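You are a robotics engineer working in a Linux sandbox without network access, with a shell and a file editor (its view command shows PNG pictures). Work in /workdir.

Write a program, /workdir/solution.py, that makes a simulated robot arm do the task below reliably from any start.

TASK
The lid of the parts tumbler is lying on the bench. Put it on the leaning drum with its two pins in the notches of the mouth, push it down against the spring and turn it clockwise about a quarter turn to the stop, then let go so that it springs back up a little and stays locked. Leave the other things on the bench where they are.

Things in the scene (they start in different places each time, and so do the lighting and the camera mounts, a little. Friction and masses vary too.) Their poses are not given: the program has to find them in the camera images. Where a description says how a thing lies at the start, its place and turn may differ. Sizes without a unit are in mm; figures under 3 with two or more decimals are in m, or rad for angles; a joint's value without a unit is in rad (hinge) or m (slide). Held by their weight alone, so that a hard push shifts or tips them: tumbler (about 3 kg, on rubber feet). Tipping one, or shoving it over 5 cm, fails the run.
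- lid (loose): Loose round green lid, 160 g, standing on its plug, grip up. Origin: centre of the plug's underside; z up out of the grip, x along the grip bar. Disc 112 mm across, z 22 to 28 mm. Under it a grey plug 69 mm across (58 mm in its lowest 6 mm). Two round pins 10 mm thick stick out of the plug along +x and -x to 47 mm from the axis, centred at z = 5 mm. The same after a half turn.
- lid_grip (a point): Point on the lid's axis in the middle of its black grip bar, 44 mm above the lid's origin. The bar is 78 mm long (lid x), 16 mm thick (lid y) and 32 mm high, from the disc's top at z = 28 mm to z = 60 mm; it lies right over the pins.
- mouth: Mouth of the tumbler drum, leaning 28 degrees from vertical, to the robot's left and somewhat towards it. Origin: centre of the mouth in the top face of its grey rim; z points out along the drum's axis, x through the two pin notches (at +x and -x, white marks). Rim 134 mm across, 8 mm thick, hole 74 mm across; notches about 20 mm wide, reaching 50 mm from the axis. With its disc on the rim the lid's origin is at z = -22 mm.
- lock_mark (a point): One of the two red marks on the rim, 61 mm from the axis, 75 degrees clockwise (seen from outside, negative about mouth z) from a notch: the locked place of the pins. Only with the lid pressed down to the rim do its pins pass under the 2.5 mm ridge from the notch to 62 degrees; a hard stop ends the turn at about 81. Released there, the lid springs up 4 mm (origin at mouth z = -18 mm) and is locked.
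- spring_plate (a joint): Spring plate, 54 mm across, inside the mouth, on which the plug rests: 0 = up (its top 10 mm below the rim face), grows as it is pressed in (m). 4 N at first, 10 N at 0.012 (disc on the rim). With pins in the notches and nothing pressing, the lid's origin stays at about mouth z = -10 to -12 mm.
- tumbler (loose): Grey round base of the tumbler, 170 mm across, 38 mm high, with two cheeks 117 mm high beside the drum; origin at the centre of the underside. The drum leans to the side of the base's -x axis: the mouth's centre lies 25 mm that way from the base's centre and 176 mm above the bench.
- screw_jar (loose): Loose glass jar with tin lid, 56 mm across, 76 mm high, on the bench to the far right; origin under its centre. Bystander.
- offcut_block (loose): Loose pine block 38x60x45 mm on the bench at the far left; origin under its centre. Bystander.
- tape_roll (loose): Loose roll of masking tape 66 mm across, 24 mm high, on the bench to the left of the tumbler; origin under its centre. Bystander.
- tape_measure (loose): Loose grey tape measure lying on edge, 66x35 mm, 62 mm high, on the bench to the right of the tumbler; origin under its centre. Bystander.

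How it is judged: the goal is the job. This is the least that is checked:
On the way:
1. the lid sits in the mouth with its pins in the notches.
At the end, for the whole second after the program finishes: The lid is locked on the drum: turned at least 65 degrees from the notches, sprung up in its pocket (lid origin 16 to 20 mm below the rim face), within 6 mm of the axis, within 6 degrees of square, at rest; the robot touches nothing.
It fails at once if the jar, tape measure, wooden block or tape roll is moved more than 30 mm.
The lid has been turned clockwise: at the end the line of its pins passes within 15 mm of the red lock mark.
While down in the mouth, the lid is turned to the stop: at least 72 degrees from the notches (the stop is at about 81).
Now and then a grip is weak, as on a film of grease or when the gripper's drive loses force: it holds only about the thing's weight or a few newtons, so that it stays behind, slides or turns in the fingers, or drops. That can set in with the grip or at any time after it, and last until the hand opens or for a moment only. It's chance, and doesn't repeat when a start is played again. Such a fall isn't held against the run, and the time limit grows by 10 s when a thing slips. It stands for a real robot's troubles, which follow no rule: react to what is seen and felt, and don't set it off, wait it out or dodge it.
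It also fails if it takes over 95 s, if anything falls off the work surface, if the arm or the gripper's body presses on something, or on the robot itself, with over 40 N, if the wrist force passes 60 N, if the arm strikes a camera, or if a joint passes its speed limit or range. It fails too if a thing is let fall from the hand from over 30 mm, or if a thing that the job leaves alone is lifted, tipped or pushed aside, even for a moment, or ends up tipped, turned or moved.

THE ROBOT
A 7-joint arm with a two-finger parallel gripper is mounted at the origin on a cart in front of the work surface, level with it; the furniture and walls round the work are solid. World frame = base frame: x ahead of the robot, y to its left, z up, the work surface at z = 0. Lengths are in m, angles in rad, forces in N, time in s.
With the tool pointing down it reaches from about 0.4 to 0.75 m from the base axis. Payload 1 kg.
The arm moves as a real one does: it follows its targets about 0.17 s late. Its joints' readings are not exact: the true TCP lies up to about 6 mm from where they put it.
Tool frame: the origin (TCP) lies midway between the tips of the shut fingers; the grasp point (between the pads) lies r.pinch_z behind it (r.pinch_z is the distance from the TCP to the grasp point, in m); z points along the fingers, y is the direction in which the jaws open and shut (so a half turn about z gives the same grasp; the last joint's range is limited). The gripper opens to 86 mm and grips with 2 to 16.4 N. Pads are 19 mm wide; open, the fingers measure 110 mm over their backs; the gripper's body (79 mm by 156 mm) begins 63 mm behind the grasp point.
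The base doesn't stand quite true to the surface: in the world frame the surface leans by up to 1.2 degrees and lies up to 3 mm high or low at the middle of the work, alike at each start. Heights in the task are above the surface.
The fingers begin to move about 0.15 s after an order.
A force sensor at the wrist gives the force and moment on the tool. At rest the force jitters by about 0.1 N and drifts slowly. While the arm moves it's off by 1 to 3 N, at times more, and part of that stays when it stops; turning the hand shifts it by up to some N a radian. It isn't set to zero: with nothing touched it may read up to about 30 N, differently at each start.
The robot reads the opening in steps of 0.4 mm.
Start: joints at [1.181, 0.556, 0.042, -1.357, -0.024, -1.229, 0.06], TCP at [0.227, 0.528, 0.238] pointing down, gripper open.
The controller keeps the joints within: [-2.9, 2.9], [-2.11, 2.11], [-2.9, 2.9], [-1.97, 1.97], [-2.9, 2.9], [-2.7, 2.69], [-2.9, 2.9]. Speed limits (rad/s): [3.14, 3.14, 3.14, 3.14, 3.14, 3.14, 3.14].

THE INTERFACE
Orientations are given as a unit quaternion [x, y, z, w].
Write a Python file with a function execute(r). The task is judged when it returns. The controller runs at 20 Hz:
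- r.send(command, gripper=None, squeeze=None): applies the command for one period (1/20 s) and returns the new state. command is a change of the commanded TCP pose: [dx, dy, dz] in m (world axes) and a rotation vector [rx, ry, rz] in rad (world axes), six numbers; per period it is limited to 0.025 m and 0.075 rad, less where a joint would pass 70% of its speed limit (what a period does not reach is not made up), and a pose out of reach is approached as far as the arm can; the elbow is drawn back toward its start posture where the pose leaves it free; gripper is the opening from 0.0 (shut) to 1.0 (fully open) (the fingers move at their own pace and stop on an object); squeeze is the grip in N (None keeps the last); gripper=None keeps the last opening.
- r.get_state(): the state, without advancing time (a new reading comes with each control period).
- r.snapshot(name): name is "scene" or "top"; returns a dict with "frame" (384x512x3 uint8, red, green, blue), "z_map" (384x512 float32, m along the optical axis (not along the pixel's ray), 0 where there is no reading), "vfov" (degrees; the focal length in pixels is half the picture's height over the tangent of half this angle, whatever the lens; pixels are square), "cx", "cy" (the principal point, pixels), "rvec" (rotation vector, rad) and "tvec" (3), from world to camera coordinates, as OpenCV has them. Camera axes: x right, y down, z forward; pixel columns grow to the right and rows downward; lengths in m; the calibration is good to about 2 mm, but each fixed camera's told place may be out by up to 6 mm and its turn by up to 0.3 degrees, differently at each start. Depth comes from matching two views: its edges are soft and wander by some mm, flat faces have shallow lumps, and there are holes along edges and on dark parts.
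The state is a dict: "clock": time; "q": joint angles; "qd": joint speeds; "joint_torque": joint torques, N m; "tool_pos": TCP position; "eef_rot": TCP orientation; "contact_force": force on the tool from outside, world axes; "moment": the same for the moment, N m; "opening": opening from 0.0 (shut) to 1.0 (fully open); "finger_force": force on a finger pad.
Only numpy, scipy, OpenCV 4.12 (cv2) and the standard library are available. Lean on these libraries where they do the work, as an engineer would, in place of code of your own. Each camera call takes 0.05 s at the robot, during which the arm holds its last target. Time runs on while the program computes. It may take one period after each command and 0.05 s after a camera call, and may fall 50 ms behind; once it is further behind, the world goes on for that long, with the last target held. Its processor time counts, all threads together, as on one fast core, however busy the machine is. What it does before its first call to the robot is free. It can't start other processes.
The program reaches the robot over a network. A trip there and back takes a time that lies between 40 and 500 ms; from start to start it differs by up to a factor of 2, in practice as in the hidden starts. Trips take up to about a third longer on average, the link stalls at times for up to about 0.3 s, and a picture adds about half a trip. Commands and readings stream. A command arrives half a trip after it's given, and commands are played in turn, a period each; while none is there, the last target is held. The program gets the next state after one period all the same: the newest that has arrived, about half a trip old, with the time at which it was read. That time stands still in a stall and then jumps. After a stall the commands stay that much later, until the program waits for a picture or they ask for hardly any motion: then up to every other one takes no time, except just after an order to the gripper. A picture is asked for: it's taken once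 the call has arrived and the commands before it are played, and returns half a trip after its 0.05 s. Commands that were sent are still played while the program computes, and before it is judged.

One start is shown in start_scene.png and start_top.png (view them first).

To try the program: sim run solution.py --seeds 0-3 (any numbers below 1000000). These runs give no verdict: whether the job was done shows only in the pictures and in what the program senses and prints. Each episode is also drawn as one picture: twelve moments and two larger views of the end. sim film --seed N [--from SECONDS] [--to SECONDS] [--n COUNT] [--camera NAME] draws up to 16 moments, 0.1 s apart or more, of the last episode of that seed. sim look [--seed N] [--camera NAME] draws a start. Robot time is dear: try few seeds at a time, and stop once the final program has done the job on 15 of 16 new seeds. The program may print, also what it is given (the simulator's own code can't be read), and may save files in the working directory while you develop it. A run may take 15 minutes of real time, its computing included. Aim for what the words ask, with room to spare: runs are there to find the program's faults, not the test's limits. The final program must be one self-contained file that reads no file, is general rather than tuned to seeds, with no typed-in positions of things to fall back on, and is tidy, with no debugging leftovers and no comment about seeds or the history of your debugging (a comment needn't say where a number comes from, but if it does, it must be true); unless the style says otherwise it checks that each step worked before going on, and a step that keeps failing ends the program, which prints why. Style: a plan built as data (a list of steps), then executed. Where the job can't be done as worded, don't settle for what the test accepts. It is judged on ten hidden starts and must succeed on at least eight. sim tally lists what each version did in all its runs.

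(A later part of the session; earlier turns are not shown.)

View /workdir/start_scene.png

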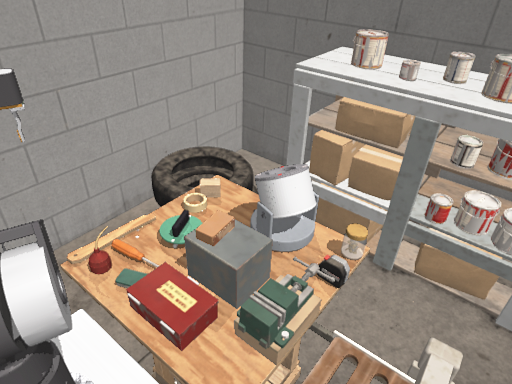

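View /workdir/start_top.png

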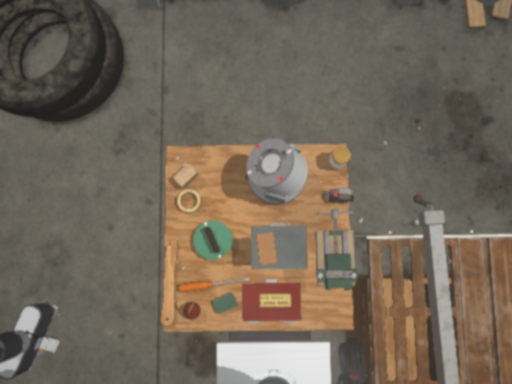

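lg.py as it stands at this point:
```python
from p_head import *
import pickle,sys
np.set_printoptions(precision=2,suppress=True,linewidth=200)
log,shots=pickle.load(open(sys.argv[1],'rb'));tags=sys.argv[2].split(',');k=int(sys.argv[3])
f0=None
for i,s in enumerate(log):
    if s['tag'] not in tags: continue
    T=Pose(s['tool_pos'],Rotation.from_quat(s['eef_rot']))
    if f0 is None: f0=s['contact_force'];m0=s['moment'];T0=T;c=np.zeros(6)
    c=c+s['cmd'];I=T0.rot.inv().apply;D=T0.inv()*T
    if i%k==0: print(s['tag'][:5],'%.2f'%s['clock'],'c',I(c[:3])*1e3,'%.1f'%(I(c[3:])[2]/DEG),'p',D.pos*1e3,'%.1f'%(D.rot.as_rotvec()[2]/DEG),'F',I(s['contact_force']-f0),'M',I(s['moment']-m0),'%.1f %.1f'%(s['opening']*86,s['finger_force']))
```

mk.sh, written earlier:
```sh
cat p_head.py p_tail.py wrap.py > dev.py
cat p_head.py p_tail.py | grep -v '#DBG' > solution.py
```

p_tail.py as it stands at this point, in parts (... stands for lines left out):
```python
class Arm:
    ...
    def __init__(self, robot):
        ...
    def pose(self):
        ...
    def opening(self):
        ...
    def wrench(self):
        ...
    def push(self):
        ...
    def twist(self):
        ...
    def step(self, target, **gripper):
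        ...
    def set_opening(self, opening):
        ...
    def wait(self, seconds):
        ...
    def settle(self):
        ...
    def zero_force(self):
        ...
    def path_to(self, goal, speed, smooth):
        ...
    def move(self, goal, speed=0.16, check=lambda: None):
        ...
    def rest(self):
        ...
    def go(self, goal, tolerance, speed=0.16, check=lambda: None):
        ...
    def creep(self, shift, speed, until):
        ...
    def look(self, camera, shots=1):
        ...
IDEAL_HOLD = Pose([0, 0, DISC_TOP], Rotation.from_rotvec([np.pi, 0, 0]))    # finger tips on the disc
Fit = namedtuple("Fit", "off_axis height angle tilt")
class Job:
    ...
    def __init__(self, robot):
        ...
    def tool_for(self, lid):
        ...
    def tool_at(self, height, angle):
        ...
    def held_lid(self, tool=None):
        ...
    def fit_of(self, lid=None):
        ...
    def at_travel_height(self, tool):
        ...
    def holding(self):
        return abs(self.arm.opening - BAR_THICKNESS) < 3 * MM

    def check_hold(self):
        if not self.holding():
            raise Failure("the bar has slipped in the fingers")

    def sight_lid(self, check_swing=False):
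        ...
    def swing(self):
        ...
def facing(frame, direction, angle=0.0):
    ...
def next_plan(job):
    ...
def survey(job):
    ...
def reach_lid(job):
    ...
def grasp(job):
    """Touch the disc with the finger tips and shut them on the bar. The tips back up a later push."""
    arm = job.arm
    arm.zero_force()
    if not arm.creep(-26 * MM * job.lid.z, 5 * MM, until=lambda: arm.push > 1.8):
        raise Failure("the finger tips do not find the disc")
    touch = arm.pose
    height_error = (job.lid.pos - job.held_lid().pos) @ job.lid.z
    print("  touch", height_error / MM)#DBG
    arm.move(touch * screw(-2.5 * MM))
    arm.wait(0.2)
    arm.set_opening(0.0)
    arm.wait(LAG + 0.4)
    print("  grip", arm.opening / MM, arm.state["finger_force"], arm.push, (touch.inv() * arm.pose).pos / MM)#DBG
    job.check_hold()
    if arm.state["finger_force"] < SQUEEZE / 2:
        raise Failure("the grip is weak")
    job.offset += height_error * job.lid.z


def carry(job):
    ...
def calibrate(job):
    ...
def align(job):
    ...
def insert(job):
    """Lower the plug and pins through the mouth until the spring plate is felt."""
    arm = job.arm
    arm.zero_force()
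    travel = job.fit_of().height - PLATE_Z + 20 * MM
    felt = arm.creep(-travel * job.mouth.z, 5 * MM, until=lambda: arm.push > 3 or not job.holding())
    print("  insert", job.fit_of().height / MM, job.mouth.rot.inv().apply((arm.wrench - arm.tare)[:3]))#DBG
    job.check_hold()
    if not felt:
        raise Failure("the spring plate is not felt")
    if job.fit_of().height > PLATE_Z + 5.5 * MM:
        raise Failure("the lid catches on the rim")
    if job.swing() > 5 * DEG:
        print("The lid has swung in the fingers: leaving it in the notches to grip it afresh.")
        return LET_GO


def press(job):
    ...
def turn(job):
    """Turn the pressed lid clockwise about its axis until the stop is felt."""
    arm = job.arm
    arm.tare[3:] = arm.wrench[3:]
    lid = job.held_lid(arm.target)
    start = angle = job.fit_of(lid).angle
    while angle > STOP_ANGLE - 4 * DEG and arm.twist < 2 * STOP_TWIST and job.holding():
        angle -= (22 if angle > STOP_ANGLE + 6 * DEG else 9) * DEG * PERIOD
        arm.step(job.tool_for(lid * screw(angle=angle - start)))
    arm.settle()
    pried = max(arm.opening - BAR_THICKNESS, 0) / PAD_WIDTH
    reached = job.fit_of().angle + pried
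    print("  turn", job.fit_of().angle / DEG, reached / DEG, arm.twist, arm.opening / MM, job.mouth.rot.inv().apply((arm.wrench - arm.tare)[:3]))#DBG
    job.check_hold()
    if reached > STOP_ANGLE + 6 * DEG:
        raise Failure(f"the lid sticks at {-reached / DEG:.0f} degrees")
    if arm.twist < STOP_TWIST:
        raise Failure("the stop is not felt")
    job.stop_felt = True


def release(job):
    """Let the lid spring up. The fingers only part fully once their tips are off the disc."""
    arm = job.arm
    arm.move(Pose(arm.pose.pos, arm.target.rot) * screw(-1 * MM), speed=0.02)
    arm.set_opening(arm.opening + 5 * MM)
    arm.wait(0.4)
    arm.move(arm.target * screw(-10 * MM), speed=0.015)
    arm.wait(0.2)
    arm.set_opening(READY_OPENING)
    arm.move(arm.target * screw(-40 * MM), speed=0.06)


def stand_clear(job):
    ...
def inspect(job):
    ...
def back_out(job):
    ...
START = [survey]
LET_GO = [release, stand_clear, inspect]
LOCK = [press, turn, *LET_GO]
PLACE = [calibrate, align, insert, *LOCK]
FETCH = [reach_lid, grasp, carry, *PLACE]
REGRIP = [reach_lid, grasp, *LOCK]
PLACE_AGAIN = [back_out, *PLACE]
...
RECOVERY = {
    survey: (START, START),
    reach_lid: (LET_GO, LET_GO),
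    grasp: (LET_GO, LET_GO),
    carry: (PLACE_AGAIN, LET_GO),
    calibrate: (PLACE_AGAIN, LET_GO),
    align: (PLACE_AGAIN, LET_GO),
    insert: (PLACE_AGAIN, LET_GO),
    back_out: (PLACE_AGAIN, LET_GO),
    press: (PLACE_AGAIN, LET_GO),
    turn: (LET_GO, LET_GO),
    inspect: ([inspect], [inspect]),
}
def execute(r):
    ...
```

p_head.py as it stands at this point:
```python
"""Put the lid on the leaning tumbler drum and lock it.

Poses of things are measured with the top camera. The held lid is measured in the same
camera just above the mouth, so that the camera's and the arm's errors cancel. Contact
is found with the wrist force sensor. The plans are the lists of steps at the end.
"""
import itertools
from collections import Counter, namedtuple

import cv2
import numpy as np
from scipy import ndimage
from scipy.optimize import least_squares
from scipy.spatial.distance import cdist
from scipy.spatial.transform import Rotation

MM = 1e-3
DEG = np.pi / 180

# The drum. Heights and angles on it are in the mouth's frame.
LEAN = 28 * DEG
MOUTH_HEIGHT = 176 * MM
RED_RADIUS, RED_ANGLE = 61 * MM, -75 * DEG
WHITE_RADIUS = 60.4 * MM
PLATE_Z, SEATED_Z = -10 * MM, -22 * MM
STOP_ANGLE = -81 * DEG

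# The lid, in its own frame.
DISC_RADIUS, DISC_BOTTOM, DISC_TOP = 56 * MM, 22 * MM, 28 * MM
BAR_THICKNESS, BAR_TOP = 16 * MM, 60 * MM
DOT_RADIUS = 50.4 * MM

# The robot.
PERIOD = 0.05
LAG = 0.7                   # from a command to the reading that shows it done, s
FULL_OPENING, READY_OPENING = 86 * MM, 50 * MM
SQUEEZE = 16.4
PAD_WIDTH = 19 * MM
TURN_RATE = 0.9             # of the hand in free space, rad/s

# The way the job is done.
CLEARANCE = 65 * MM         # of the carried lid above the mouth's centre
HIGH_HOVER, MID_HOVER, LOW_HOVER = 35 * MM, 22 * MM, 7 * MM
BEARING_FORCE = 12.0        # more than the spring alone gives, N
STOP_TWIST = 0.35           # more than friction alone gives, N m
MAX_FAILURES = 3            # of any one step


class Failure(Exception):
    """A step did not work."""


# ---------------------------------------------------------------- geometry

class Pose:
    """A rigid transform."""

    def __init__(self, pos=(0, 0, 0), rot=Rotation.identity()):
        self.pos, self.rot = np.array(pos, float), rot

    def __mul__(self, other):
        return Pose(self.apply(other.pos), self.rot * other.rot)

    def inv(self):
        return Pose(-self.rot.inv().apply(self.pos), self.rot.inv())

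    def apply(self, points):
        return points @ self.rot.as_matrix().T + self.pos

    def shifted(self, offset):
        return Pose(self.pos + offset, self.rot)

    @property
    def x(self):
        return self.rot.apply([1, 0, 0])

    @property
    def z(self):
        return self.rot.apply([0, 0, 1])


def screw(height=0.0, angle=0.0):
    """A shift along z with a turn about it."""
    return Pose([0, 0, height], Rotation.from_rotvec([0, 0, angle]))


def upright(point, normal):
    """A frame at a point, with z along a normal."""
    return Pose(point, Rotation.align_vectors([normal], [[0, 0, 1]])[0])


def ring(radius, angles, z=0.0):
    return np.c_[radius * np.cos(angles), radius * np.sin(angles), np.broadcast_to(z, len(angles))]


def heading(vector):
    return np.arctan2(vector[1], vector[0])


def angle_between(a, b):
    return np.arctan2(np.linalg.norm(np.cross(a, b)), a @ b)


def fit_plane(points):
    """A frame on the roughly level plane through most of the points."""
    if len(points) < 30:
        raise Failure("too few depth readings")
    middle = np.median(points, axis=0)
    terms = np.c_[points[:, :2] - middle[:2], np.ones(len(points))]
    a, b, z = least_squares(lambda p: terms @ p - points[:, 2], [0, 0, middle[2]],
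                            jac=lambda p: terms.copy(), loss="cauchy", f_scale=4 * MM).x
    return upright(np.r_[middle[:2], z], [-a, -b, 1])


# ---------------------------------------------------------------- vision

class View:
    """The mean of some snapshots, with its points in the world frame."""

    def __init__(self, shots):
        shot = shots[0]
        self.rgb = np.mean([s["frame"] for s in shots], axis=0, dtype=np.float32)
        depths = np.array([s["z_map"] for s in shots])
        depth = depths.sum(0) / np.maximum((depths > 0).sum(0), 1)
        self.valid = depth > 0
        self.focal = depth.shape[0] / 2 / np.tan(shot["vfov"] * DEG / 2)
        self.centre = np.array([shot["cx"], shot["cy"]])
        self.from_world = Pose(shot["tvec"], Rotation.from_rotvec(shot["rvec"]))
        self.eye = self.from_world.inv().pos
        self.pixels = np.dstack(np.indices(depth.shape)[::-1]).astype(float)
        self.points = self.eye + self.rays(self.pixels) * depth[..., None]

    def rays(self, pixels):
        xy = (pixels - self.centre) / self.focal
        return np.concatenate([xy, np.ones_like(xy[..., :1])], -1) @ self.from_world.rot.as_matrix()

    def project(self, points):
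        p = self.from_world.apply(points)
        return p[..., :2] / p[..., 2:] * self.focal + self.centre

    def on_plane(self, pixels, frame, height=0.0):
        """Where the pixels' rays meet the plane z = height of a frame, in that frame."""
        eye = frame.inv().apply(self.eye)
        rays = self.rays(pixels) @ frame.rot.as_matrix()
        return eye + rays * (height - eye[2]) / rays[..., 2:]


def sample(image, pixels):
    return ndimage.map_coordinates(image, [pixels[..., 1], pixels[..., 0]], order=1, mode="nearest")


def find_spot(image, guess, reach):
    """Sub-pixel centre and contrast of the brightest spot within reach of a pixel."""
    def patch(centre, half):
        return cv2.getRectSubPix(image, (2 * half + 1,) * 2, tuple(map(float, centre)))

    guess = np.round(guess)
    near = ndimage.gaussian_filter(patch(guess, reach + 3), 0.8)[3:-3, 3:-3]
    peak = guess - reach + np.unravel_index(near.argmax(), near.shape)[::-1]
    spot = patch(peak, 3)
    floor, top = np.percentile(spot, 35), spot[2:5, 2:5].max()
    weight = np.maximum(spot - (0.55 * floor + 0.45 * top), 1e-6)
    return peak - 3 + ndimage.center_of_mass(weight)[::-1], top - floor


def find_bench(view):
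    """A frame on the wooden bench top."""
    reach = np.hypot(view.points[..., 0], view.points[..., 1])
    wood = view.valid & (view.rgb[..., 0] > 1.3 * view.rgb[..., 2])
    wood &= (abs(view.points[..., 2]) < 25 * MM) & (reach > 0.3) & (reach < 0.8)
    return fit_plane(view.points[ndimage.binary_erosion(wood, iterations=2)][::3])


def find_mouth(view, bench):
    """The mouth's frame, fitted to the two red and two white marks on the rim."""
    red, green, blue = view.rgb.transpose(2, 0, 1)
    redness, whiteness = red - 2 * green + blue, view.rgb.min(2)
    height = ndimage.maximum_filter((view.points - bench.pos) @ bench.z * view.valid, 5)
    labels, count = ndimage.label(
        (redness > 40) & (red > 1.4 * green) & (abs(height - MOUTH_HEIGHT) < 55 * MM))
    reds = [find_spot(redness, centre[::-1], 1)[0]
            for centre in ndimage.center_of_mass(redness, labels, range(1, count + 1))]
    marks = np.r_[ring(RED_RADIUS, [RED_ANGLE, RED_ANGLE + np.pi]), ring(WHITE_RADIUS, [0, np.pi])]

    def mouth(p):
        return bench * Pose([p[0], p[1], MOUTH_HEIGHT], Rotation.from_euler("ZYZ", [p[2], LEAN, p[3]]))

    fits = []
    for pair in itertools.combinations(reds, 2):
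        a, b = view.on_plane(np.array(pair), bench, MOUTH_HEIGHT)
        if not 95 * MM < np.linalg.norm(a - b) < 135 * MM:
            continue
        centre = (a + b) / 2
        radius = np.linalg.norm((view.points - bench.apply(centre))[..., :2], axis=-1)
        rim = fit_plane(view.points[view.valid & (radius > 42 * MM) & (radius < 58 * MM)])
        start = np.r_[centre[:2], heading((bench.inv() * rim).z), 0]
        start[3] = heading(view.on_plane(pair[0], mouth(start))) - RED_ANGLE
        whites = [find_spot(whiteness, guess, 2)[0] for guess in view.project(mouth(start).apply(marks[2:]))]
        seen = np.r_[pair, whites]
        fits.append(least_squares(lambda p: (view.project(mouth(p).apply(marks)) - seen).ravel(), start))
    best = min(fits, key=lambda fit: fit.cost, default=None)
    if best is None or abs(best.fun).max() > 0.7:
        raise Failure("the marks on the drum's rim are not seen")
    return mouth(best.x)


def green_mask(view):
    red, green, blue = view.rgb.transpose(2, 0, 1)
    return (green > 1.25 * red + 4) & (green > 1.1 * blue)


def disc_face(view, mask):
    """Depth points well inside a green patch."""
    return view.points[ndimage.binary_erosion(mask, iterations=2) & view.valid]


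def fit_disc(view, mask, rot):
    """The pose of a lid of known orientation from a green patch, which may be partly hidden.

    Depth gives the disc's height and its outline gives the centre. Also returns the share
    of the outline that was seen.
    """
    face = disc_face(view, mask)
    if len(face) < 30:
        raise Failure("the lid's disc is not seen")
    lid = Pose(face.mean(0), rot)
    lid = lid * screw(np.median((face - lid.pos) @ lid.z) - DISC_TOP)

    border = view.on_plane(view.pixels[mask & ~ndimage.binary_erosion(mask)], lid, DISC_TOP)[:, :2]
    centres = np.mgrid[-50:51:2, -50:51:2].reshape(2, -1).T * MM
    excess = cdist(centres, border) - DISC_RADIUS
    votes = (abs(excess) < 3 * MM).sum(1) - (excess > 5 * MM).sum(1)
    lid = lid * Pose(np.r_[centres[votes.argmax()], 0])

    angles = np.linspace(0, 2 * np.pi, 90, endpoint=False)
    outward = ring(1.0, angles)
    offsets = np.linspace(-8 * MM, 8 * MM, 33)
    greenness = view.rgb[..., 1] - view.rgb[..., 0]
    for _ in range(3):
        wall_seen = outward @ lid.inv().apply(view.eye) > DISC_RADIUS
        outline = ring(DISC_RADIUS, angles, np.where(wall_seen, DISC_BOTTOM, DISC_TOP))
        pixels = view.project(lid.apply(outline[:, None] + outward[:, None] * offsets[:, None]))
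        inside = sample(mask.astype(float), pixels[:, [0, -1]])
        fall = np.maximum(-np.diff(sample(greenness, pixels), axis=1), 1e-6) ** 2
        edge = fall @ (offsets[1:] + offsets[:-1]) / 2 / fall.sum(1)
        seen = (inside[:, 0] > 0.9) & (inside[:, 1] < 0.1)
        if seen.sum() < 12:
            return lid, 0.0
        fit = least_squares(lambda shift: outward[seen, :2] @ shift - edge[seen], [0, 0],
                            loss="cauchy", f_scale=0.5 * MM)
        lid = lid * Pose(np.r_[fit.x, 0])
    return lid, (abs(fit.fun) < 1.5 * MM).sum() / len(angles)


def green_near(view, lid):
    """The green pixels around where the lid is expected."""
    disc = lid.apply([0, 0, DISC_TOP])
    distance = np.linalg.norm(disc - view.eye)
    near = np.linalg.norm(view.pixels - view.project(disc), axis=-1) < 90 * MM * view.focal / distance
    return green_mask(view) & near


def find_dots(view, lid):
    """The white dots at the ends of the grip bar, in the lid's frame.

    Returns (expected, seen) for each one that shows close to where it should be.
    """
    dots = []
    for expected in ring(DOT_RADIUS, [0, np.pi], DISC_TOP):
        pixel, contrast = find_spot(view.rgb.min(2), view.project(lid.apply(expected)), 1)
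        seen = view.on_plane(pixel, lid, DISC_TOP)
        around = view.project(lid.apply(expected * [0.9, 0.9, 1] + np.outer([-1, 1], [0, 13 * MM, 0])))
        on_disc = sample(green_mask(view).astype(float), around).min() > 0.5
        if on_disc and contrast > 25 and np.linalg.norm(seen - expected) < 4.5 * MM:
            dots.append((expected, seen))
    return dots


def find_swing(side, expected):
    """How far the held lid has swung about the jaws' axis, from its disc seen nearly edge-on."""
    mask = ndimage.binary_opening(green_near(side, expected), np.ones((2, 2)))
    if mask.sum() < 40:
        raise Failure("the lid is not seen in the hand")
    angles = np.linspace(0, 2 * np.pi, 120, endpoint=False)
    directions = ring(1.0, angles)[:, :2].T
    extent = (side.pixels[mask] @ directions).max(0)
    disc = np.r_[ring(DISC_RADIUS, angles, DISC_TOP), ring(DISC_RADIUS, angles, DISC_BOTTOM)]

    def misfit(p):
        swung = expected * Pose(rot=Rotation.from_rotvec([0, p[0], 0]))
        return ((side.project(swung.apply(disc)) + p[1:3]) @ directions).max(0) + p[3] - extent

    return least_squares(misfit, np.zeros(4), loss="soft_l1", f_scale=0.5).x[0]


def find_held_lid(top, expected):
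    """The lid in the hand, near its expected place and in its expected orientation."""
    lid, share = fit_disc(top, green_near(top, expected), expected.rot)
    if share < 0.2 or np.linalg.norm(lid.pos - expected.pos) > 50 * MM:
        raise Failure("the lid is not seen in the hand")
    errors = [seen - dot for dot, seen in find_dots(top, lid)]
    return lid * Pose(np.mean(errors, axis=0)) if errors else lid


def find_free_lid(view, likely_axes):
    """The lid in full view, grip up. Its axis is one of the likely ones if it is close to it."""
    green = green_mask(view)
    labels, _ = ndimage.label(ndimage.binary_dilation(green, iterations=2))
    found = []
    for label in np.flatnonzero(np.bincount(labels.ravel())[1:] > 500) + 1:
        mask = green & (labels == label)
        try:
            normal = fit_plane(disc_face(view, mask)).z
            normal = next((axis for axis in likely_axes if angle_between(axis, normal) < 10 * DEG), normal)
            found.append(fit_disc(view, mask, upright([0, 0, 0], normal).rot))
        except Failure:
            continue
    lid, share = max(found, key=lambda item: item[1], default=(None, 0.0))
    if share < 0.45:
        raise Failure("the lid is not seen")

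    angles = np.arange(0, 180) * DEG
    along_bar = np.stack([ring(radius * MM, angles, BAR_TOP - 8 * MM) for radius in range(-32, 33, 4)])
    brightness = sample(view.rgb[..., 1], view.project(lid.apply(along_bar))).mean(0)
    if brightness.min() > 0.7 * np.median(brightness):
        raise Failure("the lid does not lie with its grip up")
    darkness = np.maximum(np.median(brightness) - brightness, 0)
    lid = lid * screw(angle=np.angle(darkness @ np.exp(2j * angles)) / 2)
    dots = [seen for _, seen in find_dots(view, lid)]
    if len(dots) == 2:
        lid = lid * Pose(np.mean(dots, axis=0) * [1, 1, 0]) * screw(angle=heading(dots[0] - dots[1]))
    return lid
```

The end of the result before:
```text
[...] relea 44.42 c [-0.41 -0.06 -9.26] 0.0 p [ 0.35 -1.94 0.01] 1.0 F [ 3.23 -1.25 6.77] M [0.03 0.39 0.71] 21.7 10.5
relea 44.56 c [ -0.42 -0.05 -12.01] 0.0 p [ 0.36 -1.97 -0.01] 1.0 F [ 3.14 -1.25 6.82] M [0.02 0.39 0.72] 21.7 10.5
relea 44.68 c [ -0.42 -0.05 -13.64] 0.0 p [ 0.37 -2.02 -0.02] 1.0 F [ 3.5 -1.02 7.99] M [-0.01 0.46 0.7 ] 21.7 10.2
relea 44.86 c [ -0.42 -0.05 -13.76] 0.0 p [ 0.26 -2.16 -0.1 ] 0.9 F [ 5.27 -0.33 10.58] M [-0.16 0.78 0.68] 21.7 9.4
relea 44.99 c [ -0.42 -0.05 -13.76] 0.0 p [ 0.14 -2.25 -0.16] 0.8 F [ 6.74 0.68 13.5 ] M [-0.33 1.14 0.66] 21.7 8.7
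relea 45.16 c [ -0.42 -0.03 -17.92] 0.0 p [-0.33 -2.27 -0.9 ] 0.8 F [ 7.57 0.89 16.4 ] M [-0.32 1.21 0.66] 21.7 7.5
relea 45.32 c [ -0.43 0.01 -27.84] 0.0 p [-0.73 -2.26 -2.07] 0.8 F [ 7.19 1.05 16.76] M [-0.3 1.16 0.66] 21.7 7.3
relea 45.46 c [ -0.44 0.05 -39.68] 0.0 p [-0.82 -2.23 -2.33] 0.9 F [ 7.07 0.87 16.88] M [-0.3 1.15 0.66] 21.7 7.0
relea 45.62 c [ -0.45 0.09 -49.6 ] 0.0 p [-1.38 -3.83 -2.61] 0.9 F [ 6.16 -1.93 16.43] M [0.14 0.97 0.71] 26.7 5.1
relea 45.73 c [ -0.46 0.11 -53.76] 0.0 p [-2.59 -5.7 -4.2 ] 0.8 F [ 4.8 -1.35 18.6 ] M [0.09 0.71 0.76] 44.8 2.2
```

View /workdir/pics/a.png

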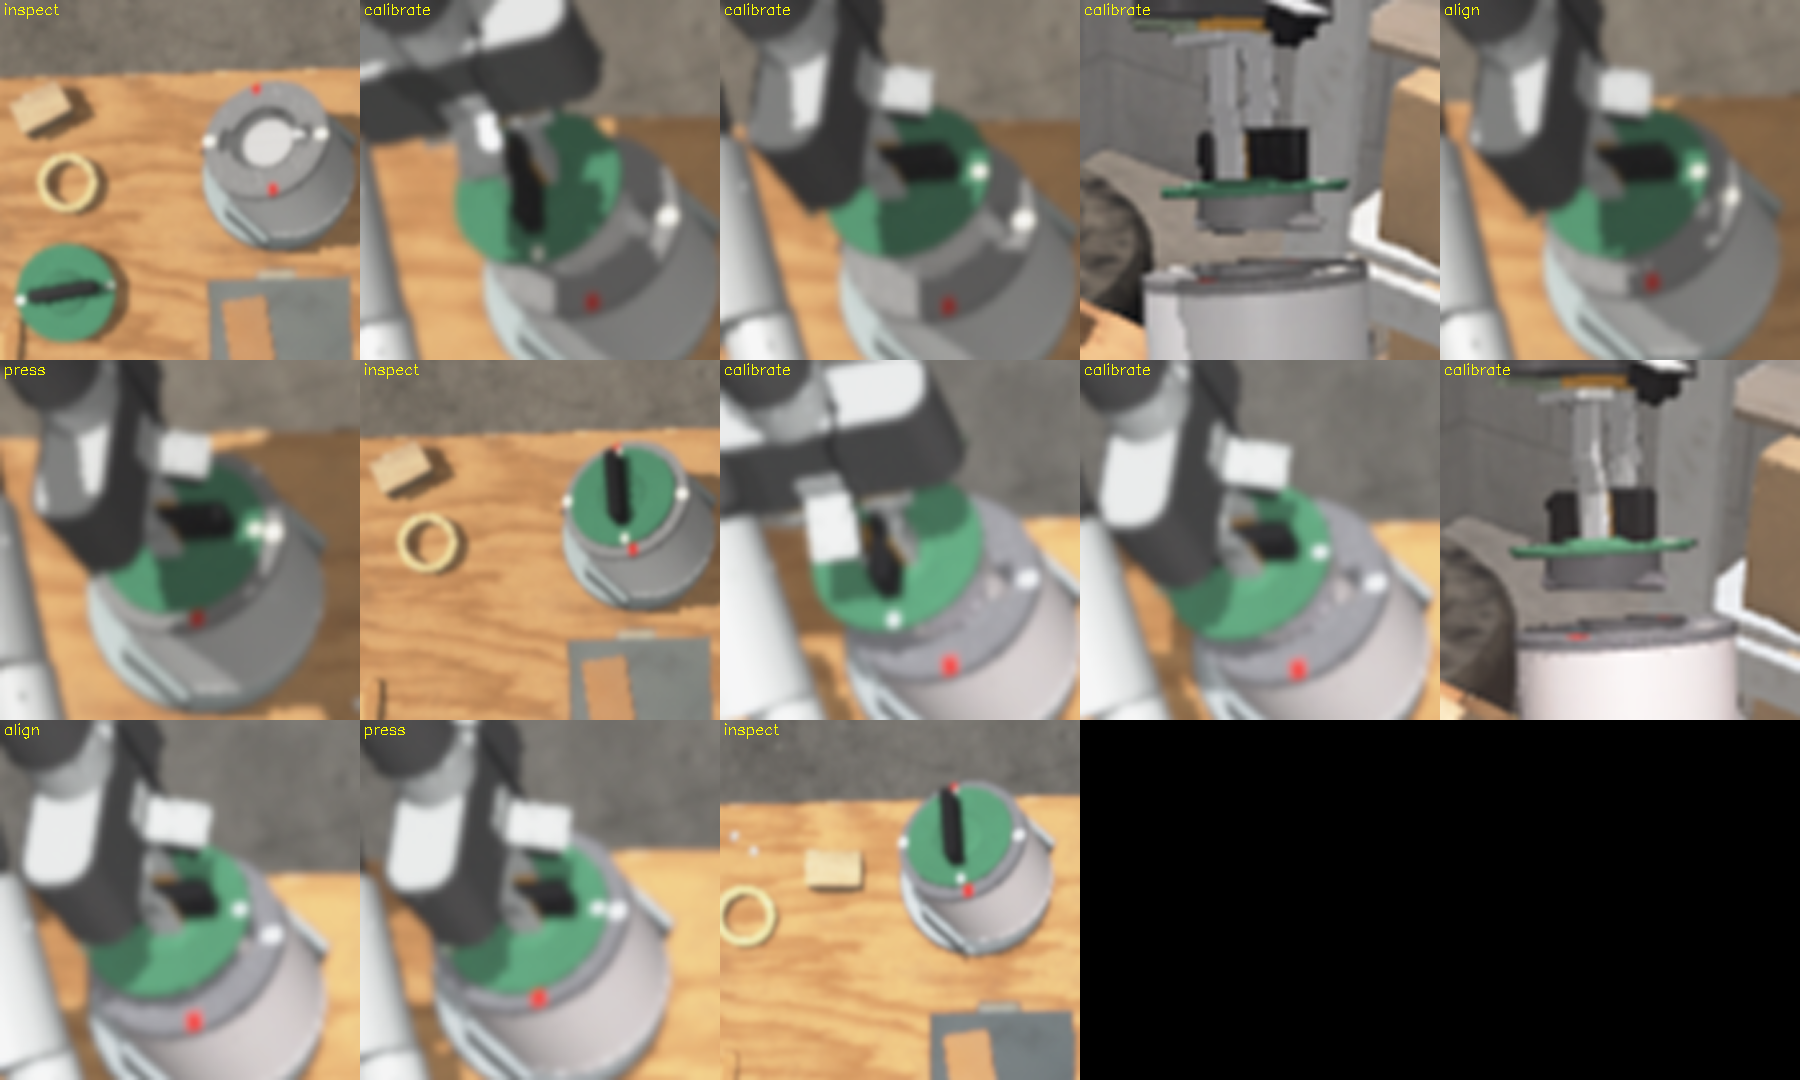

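```bash
cd /workdir; python3 - <<'E'
s=open('p_tail.py').read()
def rep(a,b):
    global s
    assert a in s,a
    s=s.replace(a,b)
rep('''        return abs(self.arm.opening - BAR_THICKNESS) < 3 * MM

''','''        return self.arm.opening > BAR_THICKNESS - 4 * MM

    def firm(self):
        """Whether the pads lie flat on the bar and squeeze it."""
        return abs(self.arm.opening - BAR_THICKNESS) < 3 * MM and self.arm.state["finger_force"] > SQUEEZE * 0.6

''')
rep("the bar has slipped in the fingers","the lid has slipped out of the fingers")
rep('''    job.check_hold()
    if arm.state["finger_force"] < SQUEEZE / 2:
        raise Failure("the grip is weak")
''','''    if not job.firm():
        raise Failure("the grip on the bar is not firm")
    job.stop_felt = False
''')
rep('''    if job.swing() > 5 * DEG:
        print("The lid has swung in the fingers: leaving it in the notches to grip it afresh.")
''','''    if job.swing() > 5 * DEG or not job.firm():
        print("The hold is poor: leaving the lid in the notches to grip it afresh.")
''')
rep("arm.twist < 2 * STOP_TWIST and job.holding()","arm.twist < 2 * STOP_TWIST and job.firm()")
rep('''    arm.move(arm.target * screw(-10 * MM), speed=0.015)
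    arm.wait(0.2)
''','''    arm.move(arm.target * screw(-14 * MM), speed=0.025)
    arm.settle()
''')
rep('''    arm.move(arm.target * screw(-40 * MM), speed=0.06)
''','''    arm.move(arm.target * screw(-36 * MM), speed=0.06)
    if job.stop_felt and arm.state["clock"] > TIME_LIMIT - 10:
        print("The lid was turned to the stop; there is no time for a last look.")
        return []
''')
open('p_tail.py','w').write(s)
s=open('p_head.py').read()
rep("MAX_FAILURES = 3            # of any one step\n","MAX_FAILURES = 3            # of any one step\nTIME_LIMIT = 95.0\n")
rep("contrast > 25","contrast > 15")
open('p_head.py','w').write(s)
E
sh mk.sh; sim run dev.py --seeds 6-13 > o.txt; cat o.txt | grep -Ev '^ +[0-9.]+ (survey|reach|grasp|carry|calib|align|insert|press|stand|release)'
```

```text
seed 6: ran (56.13 s)
  peaks (forces smoothed over 0.04 s; joint_speed as a share of its limit): {'wrist_N': 19.69, 'joint_speed': 0.38}
  printed:
      lid [401.75 184.97   2.54] [ 306.03 -134.48 -125.48   28.  ] offset [-0.18 -1.8  -4.99] lean 56
      touch 1.0691123030377432
      grip 15.880944587327566 27.104918342060955 12.42208072205512 [0.05 0.8  0.14]
      sight [3.99 3.67 2.54] 1 in mouth [ 4.28 -3.1  36.99]
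      swing -0.3
      sight [ 3.23 -5.18 -1.78] 1 in mouth [ 3.22 -5.2  20.18]
      calib [-0.16  4.28 -1.86] [ 2.53  0.77 27.25] [3.15 5.18 1.79]
      sight [-0.78  1.06  1.98] 1 in mouth [-0.81  1.05  8.94]
      insert -8.388679935721067 [0.4  0.65 3.39]
      pressed 16.798441081846214 [  0.29 -19.12  -0.05   0.24] -20.631301081201702
    38.5 turn
      turn -84.44437211411429 -82.62657091626744 -0.03179674444461676 16.602805704933367 [ 0.98  2.39 17.08]
    Step turn failed: the stop is not felt.
    53.4 inspect
      lid [617.7   -6.61 158.17] [  0.24 -16.26 -78.81   0.  ] offset [-0.32  2.47 -5.78] lean 56
    The lid is locked, 79 degrees from the notches.
    log data/r_15314268.pkl
seed 7: ran (53.5 s)
  peaks (forces smoothed over 0.04 s; joint_speed as a share of its limit): {'wrist_N': 15.95, 'joint_speed': 0.52}
  printed:
      lid [431.17 212.63  10.62] [ 254.12 -155.93  -33.13   28.  ] offset [3.17 0.8  2.86] lean 51
      touch 1.595098051282328
      grip 15.880944587327566 23.615409074700437 8.754077246004758 [0.17 1.3  0.08]
      sight [-1.81  4.64 -1.46] 1 in mouth [ 3.98  2.67 33.29]
      swing 0.5
      sight [ 8.06 -1.71 -0.39] 1 in mouth [ 7.81 -1.72 21.56]
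      calib [-4.03  4.82 -0.62] [ 1.19  0.91 29.83] [8.02 1.73 0.37]
      sight [-0.62 -0.01  0.81] 1 in mouth [-0.61 -0.04  7.74]
      insert -10.280859024252242 [0.04 0.6  3.26]
      pressed 15.744721185988679 [  2.44 -22.46   0.01   0.46] -22.4388695302844
    37.4 turn
      turn -84.32471886764756 -82.50691766980071 0.5166444806613347 16.602805704933367 [-2.86  3.14 14.92]
    50.8 inspect
      lid [623.96  60.98 164.71] [  1.86 -17.33 -78.11   0.  ] offset [-0.84  5.61  3.84] lean 51
    The lid is locked, 78 degrees from the notches.
    log data/r_15310063.pkl
seed 8: ran (52.38 s)
  peaks (forces smoothed over 0.04 s; joint_speed as a share of its limit): {'wrist_N': 22.03, 'joint_speed': 0.38}
  printed:
      lid [452.49 169.98   6.37] [ 197.46 -140.92   42.87   28.  ] offset [-1.94  1.72 -0.62] lean 76
      touch 1.6757103119487238
      grip 15.880944587327566 24.043740154374973 8.691641743748049 [1.18 1.79 0.02]
      sight [ 0.92  0.21 -0.55] 1 in mouth [-0.15 -0.93 34.49]
      swing -2.0
      sight [-0.76 -0.09  0.17] 1 in mouth [-0.79 -0.22 22.35]
      calib [ 0.54 -0.06 -0.04] [ 0.52 -0.57 28.41] [-0.7   0.09 -0.14]
      sight [ 1.22  0.03 -0.46] 1 in mouth [1.23 0.06 6.46]
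      insert -9.801385223587866 [0.07 0.64 3.29]
      pressed 14.997017747118282 [  5.26 -23.74   0.05   0.34] -22.095150795753803
    36.3 turn
      turn -83.96586928577162 -82.14806808792477 0.9457842462308247 16.602805704933367 [-2.24  4.03 22.18]
    50.1 inspect
      lid [609.37  98.2  162.67] [  2.45 -16.59 -78.85   0.  ] offset [-1.37  1.63  1.01] lean 76
    The lid is locked, 79 degrees from the notches.
    log data/r_15307994.pkl
seed 9: ran (51.64 s)
  peaks (forces smoothed over 0.04 s; joint_speed as a share of its limit): {'wrist_N': 22.57, 'joint_speed': 0.37}
  printed:
      lid [490.97 167.33   3.99] [244.13 -98.86 -53.13  28.  ] offset [ 4.97 -0.14 -1.11] lean 75
      touch 0.18497401705992614
      grip 15.880944587327566 23.69323664541298 9.052572894146579 [-0.9  -0.03  0.16]
      sight [-1.34  4.49  2.11] 1 in mouth [ 4.37  2.11 36.89]
      swing -0.3
      sight [ 0.14 -7.72  0.56] 1 in mouth [ 0.16 -7.3  22.69]
      calib [ 1.16  5.14 -2.76] [-5.78 -0.54 25.33] [ 0.15  7.72 -0.56]
      sight [-0.18  0.09  0.08] 1 in mouth [-0.26  0.07  7.07]
      insert -8.81303707523684 [0.51 0.88 3.74]
      pressed 14.405586732989693 [  3.43 -20.6    0.05   0.24] -21.031531460980577
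    35.3 turn
      turn -83.91838452962276 -82.1005833317759 1.0042830455000342 16.602805704933367 [-0.17  3.74 23.34]
    49.3 inspect
      lid [619.74   7.84 158.69] [  2.55 -17.59 -79.99   0.  ] offset [ 6.14  4.99 -3.69] lean 75
    The lid is locked, 80 degrees from the notches.
    log data/r_15306820.pkl
seed 10: ran (53.45 s)
  peaks (forces smoothed over 0.04 s; joint_speed as a share of its limit): {'wrist_N': 14.27, 'joint_speed': 0.65}
  printed:
      lid [441.38 203.2    2.43] [ 312.33 -141.09  -13.08   28.  ] offset [ 0.2   1.56 -4.2 ] lean 46
      touch 0.5629322315934142
      grip 15.880944587327566 22.567174141386204 9.376194855653052 [-0.88  0.01  0.17]
      sight [-3.61  3.83  1.51] 1 in mouth [ 6.01  7.05 35.15]
      swing -1.9
      sight [ 4.92 -2.25 -0.04] 1 in mouth [ 4.99 -2.39 21.86]
      calib [-1.8   3.77 -0.79] [-2.5   0.27 26.55] [4.94 2.28 0.05]
      sight [-0.67 -0.35  0.54] 1 in mouth [-0.71 -0.41  7.51]
      insert -8.616794314367294 [0.09 0.39 3.37]
      pressed 14.944735305876343 [  0.98 -19.31   0.02   0.39] -20.86471089115377
    36.1 turn
      turn -84.56171784814917 -82.74391665030231 -0.11751699011966615 16.602805704933367 [-1.42  1.21 11.98]
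    Step turn failed: the stop is not felt.
    51.1 inspect
      lid [636.38 -20.99 158.14] [  1.62 -16.41 -78.68   0.  ] offset [-1.59  5.32 -4.42] lean 46
    The lid is locked, 79 degrees from the notches.
    log data/r_15361208.pkl
seed 11: ran (55.63 s)
  peaks (forces smoothed over 0.04 s; joint_speed as a share of its limit): {'wrist_N': 14.61, 'joint_speed': 0.38}
  printed:
      lid [442.82 169.78   1.09] [ 230.55 -158.67   26.52   28.  ] offset [-0.72  1.59 -1.2 ] lean 41
      touch -3.486664921373858
      grip 15.880944587327566 21.12429492706724 8.965753644035392 [1.   1.43 0.1 ]
      sight [-4.52  1.56 -1.81] 1 in mouth [ 0.72  4.69 32.99]
      swing -1.7
      sight [7.05 7.71 2.87] 1 in mouth [ 6.94  7.17 25.95]
      calib [-7.51  0.61  2.85] [ 3.54 -1.27 26.96] [ 7.08 -7.7  -2.84]
      sight [ 0.79 -1.54 -1.25] 1 in mouth [ 0.8  -1.56  5.73]
      sight [-0.15  0.65  0.56] 1 in mouth [-0.08  0.39  7.53]
      insert -7.599046441803036 [0.28 0.16 3.14]
      pressed 14.393144845252 [  2.51 -21.42  -0.03   0.41] -19.96457507661914
    40.0 turn
      turn -84.65577400001412 -82.83797280216726 0.7126015427571348 16.602805704933367 [-1.27  2.11 14.42]
    53.3 inspect
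      lid [594.79  10.18 156.46] [  1.7  -18.01 -76.81   0.  ] offset [-8.31  2.24 -1.83] lean 41
    The lid is locked, 77 degrees from the notches.
    log data/r_15364635.pkl
seed 12: ran (51.43 s)
  peaks (forces smoothed over 0.04 s; joint_speed as a share of its limit): {'wrist_N': 14.85, 'joint_speed': 0.38}
  printed:
      lid [467.38 198.82  -4.3 ] [ 204.17 -155.9    28.07   28.  ] offset [-0.3   2.32 -3.68] lean 47
      touch -5.964737498625607
      grip 15.880944587327566 27.363712167298218 11.672715943471767 [0.97 1.04 0.02]
      sight [3.53 4.15 4.06] 1 in mouth [ 4.71 -2.77 39.06]
      swing -0.7
      sight [ 4.71 -3.03  0.05] 1 in mouth [ 4.53 -3.58 23.03]
      calib [-1.35  3.98 -1.07] [ 4.13  0.14 23.86] [ 4.74  3.03 -0.06]
      sight [ 0.34 -0.39 -0.81] 1 in mouth [ 0.34 -0.46  6.15]
      insert -8.95688612459361 [0.15 0.33 3.11]
      pressed 15.077119740393066 [  2.97 -21.34  -0.01   0.41] -21.123488410805912
    35.8 turn
      turn -83.62839530421682 -81.81059410636996 1.3077037975298014 16.602805704933367 [-2.65  1.67 13.86]
    49.1 inspect
      lid [608.53  70.14 152.08] [  2.46 -17.53 -78.6    0.  ] offset [ -1.74   6.38 -10.72] lean 47
    The lid is locked, 79 degrees from the notches.
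    log data/r_15363156.pkl
seed 13: ran (77.93 s)
  peaks (forces smoothed over 0.04 s; joint_speed as a share of its limit): {'wrist_N': 16.89, 'joint_speed': 0.65}
  printed:
      lid [437.08 196.69   9.67] [ 250.42 -160.58  -13.19   28.  ] offset [ 2.8  -0.04  0.85] lean 52
      touch 2.8496977387657445
      grip 17.324666822539164 5.374033933746887 9.957515655795124 [-0.2   1.01  0.15]
    Step grasp failed: the grip on the bar is not firm.
    21.9 inspect
      lid [434.02 195.23   9.84] [ 251.21 -161.85  -12.97   28.  ] offset [ 2.8  -0.04  0.85] lean 52
      touch 3.0173925419532392
      grip 15.880944587327566 21.927720211087944 7.469852778251881 [0.19 1.87 0.09]
      sight [-3.16  5.87  0.72] 1 in mouth [ 7.85  8.41 33.04]
      swing 0.0
      sight [ 5.65 -5.94 -0.42] 1 in mouth [ 5.7  -5.92 21.52]
      calib [-1.12  6.01 -2.16] [-3.91  0.57 27.73] [5.72 5.94 0.45]
      sight [-0.48  0.72  0.84] 1 in mouth [-0.49  0.58  7.82]
      insert -10.700252759099971 [0.05 0.24 3.35]
      pressed 15.864767172087753 [  3.34 -21.74  -0.02   0.43] -22.88156060971258
    60.4 turn
      turn -84.1844861422905 -82.36668494444363 0.22684777731784483 16.602805704933367 [-0.16  1.1  15.45]
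    Step turn failed: the stop is not felt.
    75.3 inspect
      lid [635.26  57.47 163.72] [  1.44 -18.86 -77.51   0.  ] offset [1.72 5.94 1.71] lean 52
    The lid is locked, 78 degrees from the notches.
    log data/r_15391771.pkl
seed 6 drawn, picture: /workdir/pics/film_20_6.png
seed 7 drawn, picture: /workdir/pics/film_20_7.png
seed 8 drawn, picture: /workdir/pics/film_20_8.png
seed 9 drawn, picture: /workdir/pics/film_20_9.png
seed 10 drawn, picture: /workdir/pics/film_20_10.png
seed 11 drawn, picture: /workdir/pics/film_20_11.png
seed 12 drawn, picture: /workdir/pics/film_20_12.png
seed 13 drawn, picture: /workdir/pics/film_20_13.png
8 run
```

```bash
cd /workdir; cat > t3.py <<'E'
from p_head import *
import pickle,glob
np.set_printoptions(precision=2,suppress=True,linewidth=200)
A=[2,6,10,20,40,60,70,74,76,78,80,81,82,83];print(A)
for f in sorted(glob.glob('data/r_15*')):
    log,shots=pickle.load(open(f,'rb'));L=[s for s in log if s['tag']=='turn']
    R=Rotation.from_quat([s['eef_rot'] for s in L]);a=(R[0].inv()*R).as_rotvec()[:,2]/DEG
    tw=-R.inv().apply(np.array([s['moment']-L[0]['moment'] for s in L]))[:,2]
    print(f[-12:],np.interp(A,np.maximum.accumulate(a),tw),'%.2f'%tw[-1],'op',np.interp([78,80,82,83],np.maximum.accumulate(a),[s['opening']*86 for s in L]))
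E
python3 t3.py; python3 lg.py data/r_15307994.pkl release 4 | sed 's/  */ /g'
```

View /workdir/pics/film_20_8.png

```text
[2, 6, 10, 20, 40, 60, 70, 74, 76, 78, 80, 81, 82, 83]
15140108.pkl [ 0.07  0.07  0.05  0.01 -0.01  0.01  0.02  0.03  0.05  0.16  0.25  0.41  0.49  0.54] 0.54 op [15.88 15.88 16.24 16.6 ]
15151533.pkl [0.14 0.16 0.17 0.17 0.17 0.17 0.18 0.18 0.19 0.29 0.31 0.45 0.58 0.68] 0.78 op [15.88 15.88 16.24 16.24]
15152492.pkl [ 0.09  0.1   0.1   0.1   0.08 -0.03 -0.12 -0.14 -0.11 -0.02  0.    0.28  0.38  0.44] 0.49 op [15.88 15.88 16.24 16.32]
15174783.pkl [0.15 0.12 0.12 0.14 0.16 0.17 0.17 0.16 0.2  0.3  0.33 0.6  0.78 0.71] 0.82 op [15.88 15.88 16.24 16.42]
15306820.pkl [0.2  0.23 0.24 0.24 0.26 0.31 0.32 0.33 0.33 0.34 0.37 0.72 0.82 0.85] 1.00 op [15.88 15.88 16.24 16.24]
15307994.pkl [0.15 0.18 0.19 0.19 0.21 0.22 0.23 0.23 0.23 0.31 0.4  0.69 0.81 0.88] 0.95 op [15.88 15.88 16.24 16.24]
15310063.pkl [ 0.06  0.06  0.05  0.   -0.05 -0.11 -0.13 -0.14 -0.1  -0.01  0.03  0.33  0.48  0.51] 0.52 op [15.88 15.88 16.24 16.24]
15314268.pkl [ 0.12  0.09  0.03 -0.06 -0.26 -0.43 -0.51 -0.53 -0.51 -0.4  -0.38 -0.13  0.    0.01] -0.03 op [15.88 15.88 16.23 16.24]
15361208.pkl [ 0.07  0.03 -0.03 -0.12 -0.3  -0.49 -0.58 -0.61 -0.61 -0.61 -0.54 -0.29 -0.17 -0.14] -0.12 op [15.88 15.88 16.24 16.24]
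15363156.pkl [0.1  0.13 0.13 0.14 0.27 0.43 0.54 0.59 0.6  0.65 0.82 1.25 1.23 1.26] 1.30 op [15.88 15.88 16.24 16.43]
15364635.pkl [0.08 0.08 0.08 0.07 0.1  0.11 0.11 0.11 0.13 0.26 0.29 0.52 0.67 0.69] 0.71 op [15.88 15.88 16.24 16.48]
15391771.pkl [ 0.11  0.03 -0.01 -0.11 -0.3  -0.43 -0.46 -0.47 -0.4  -0.3  -0.26  0.03  0.19  0.26] 0.23 op [15.88 15.88 16.24 16.24]
relea 41.81 c [ 0.56 0.56 -1.79] 0.0 p [-0.01 0.02 0.01] 0.1 F [-0.08 -0.12 -0.03] M [0. 0. 0.02] 16.6 28.5
relea 42.00 c [ 1.7 1.68 -5.42] 0.0 p [-0. 0.01 0.02] 0.1 F [-0.14 0.04 -0.08] M [0. 0.01 0.03] 16.6 28.6
relea 42.17 c [ 1.77 1.76 -5.66] 0.0 p [-0.01 0.02 0.02] 0.1 F [-0.03 0.01 0.07] M [-0.01 0.02 0.02] 16.6 28.5
relea 42.40 c [ 1.77 1.76 -5.66] 0.0 p [ 0.01 -0.05 -0.01] 0.1 F [1.36 0.36 1.93] M [-0.13 0.38 0.13] 16.6 28.2
relea 42.58 c [ 1.78 1.76 -5.9 ] 0.0 p [ 0.06 -0.04 -0.04] 0.2 F [1.62 0.04 6.41] M [-0.12 0.52 0.19] 16.6 26.2
relea 42.79 c [ 1.8 1.81 -10.28] 0.0 p [ 0.51 -1.87 0.02] 1.0 F [ 1.88 -2.23 5.56] M [0.18 0.4 0.78] 21.3 9.4
relea 43.01 c [ 1.82 1.88 -16.5 ] 0.0 p [ 0.57 -1.97 -0.01] 1.0 F [ 1.54 -2.53 6.56] M [0.2 0.32 0.78] 21.7 9.0
relea 43.19 c [ 1.84 1.92 -19.66] 0.0 p [ 0.54 -2. -0.02] 1.0 F [ 2.18 -2.14 8.33] M [0.12 0.49 0.79] 21.7 8.6
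relea 43.41 c [ 1.84 1.92 -19.66] 0.0 p [ 0.48 -2.14 -1.24] 0.9 F [ 3.88 -1.57 14.9 ] M [0. 0.88 0.76] 21.7 6.9
relea 43.61 c [ 1.84 1.92 -19.66] 0.0 p [ 0.48 -2.31 -4.49] 1.0 F [ 5.48 -1.28 20.77] M [-0. 1.13 0.76] 21.7 4.2
relea 43.81 c [ 1.84 1.92 -19.66] 0.0 p [ -0.9 -1.52 -10.71] 1.3 F [ 3.31 -2.93 20.66] M [0.29 0.65 0.85] 21.7 0.0
relea 43.99 c [ 1.84 1.92 -19.66] 0.0 p [ -0.34 -0.31 -13.7 ] 1.3 F [ 3.02 -2.66 20.93] M [0.28 0.63 0.84] 21.7 0.0
relea 44.21 c [ 1.84 1.92 -19.66] 0.0 p [ 0.07 0.03 -14.78] 1.4 F [ 3.36 -2.78 21.1 ] M [0.28 0.63 0.85] 21.7 0.0
relea 44.41 c [ 1.84 1.92 -19.66] 0.0 p [ 0.3 0.36 -15.22] 1.4 F [ 3.38 -2.92 21.16] M [0.29 0.63 0.85] 21.7 0.0
relea 44.60 c [ 1.84 1.92 -19.66] 0.0 p [ 0.53 0.52 -15.53] 1.4 F [ 3.43 -2.69 21.19] M [0.28 0.63 0.85] 21.7 0.0
relea 44.77 c [ 1.84 1.92 -19.66] 0.0 p [ 0.74 0.59 -15.81] 1.4 F [ 3.19 -2.53 20.84] M [0.29 0.63 0.84] 21.7 0.0
relea 44.98 c [ 1.84 1.92 -19.66] 0.0 p [ 0.93 0.77 -16.08] 1.4 F [ 2.98 -2.62 21.03] M [0.28 0.63 0.83] 21.7 0.0
relea 45.20 c [ 1.84 1.92 -19.66] 0.0 p [ 0.77 0.69 -15.89] 1.4 F [ 3.07 -2.63 20.94] M [0.27 0.63 0.84] 21.7 0.0
relea 45.39 c [ 1.84 1.92 -19.66] 0.0 p [ 0.4 0.42 -15.4 ] 1.4 F [ 2.76 -2.88 21.15] M [0.29 0.62 0.84] 21.7 0.0
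relea 45.58 c [ 1.84 1.92 -19.66] 0.0 p [ 0.3 0.36 -15.25] 1.4 F [ 3.05 -2.65 21.23] M [0.29 0.63 0.83] 21.7 0.0
relea 45.76 c [ 1.85 1.94 -21.66] 0.0 p [ 0.29 0.36 -15.21] 1.4 F [ 2.75 -2.61 21.03] M [0.29 0.63 0.84] 21.7 0.0
relea 45.99 c [ 1.9 2.08 -33.83] 0.0 p [ 0.19 0.32 -15.18] 1.4 F [ 2.88 -2.49 21.08] M [0.28 0.62 0.84] 21.7 0.0
relea 46.20 c [ 1.97 2.25 -48.52] 0.0 p [ 0.24 0.34 -15.2 ] 1.4 F [ 3.21 -2.46 21.18] M [0.28 0.64 0.85] 21.7 0.0
relea 46.40 c [ 2. 2.34 -55.66] 0.0 p [ -1.72 -0.7 -17.1 ] 1.3 F [ 3.36 -2.41 21.96] M [0.3 0.64 0.85] 46.6 0.0
```

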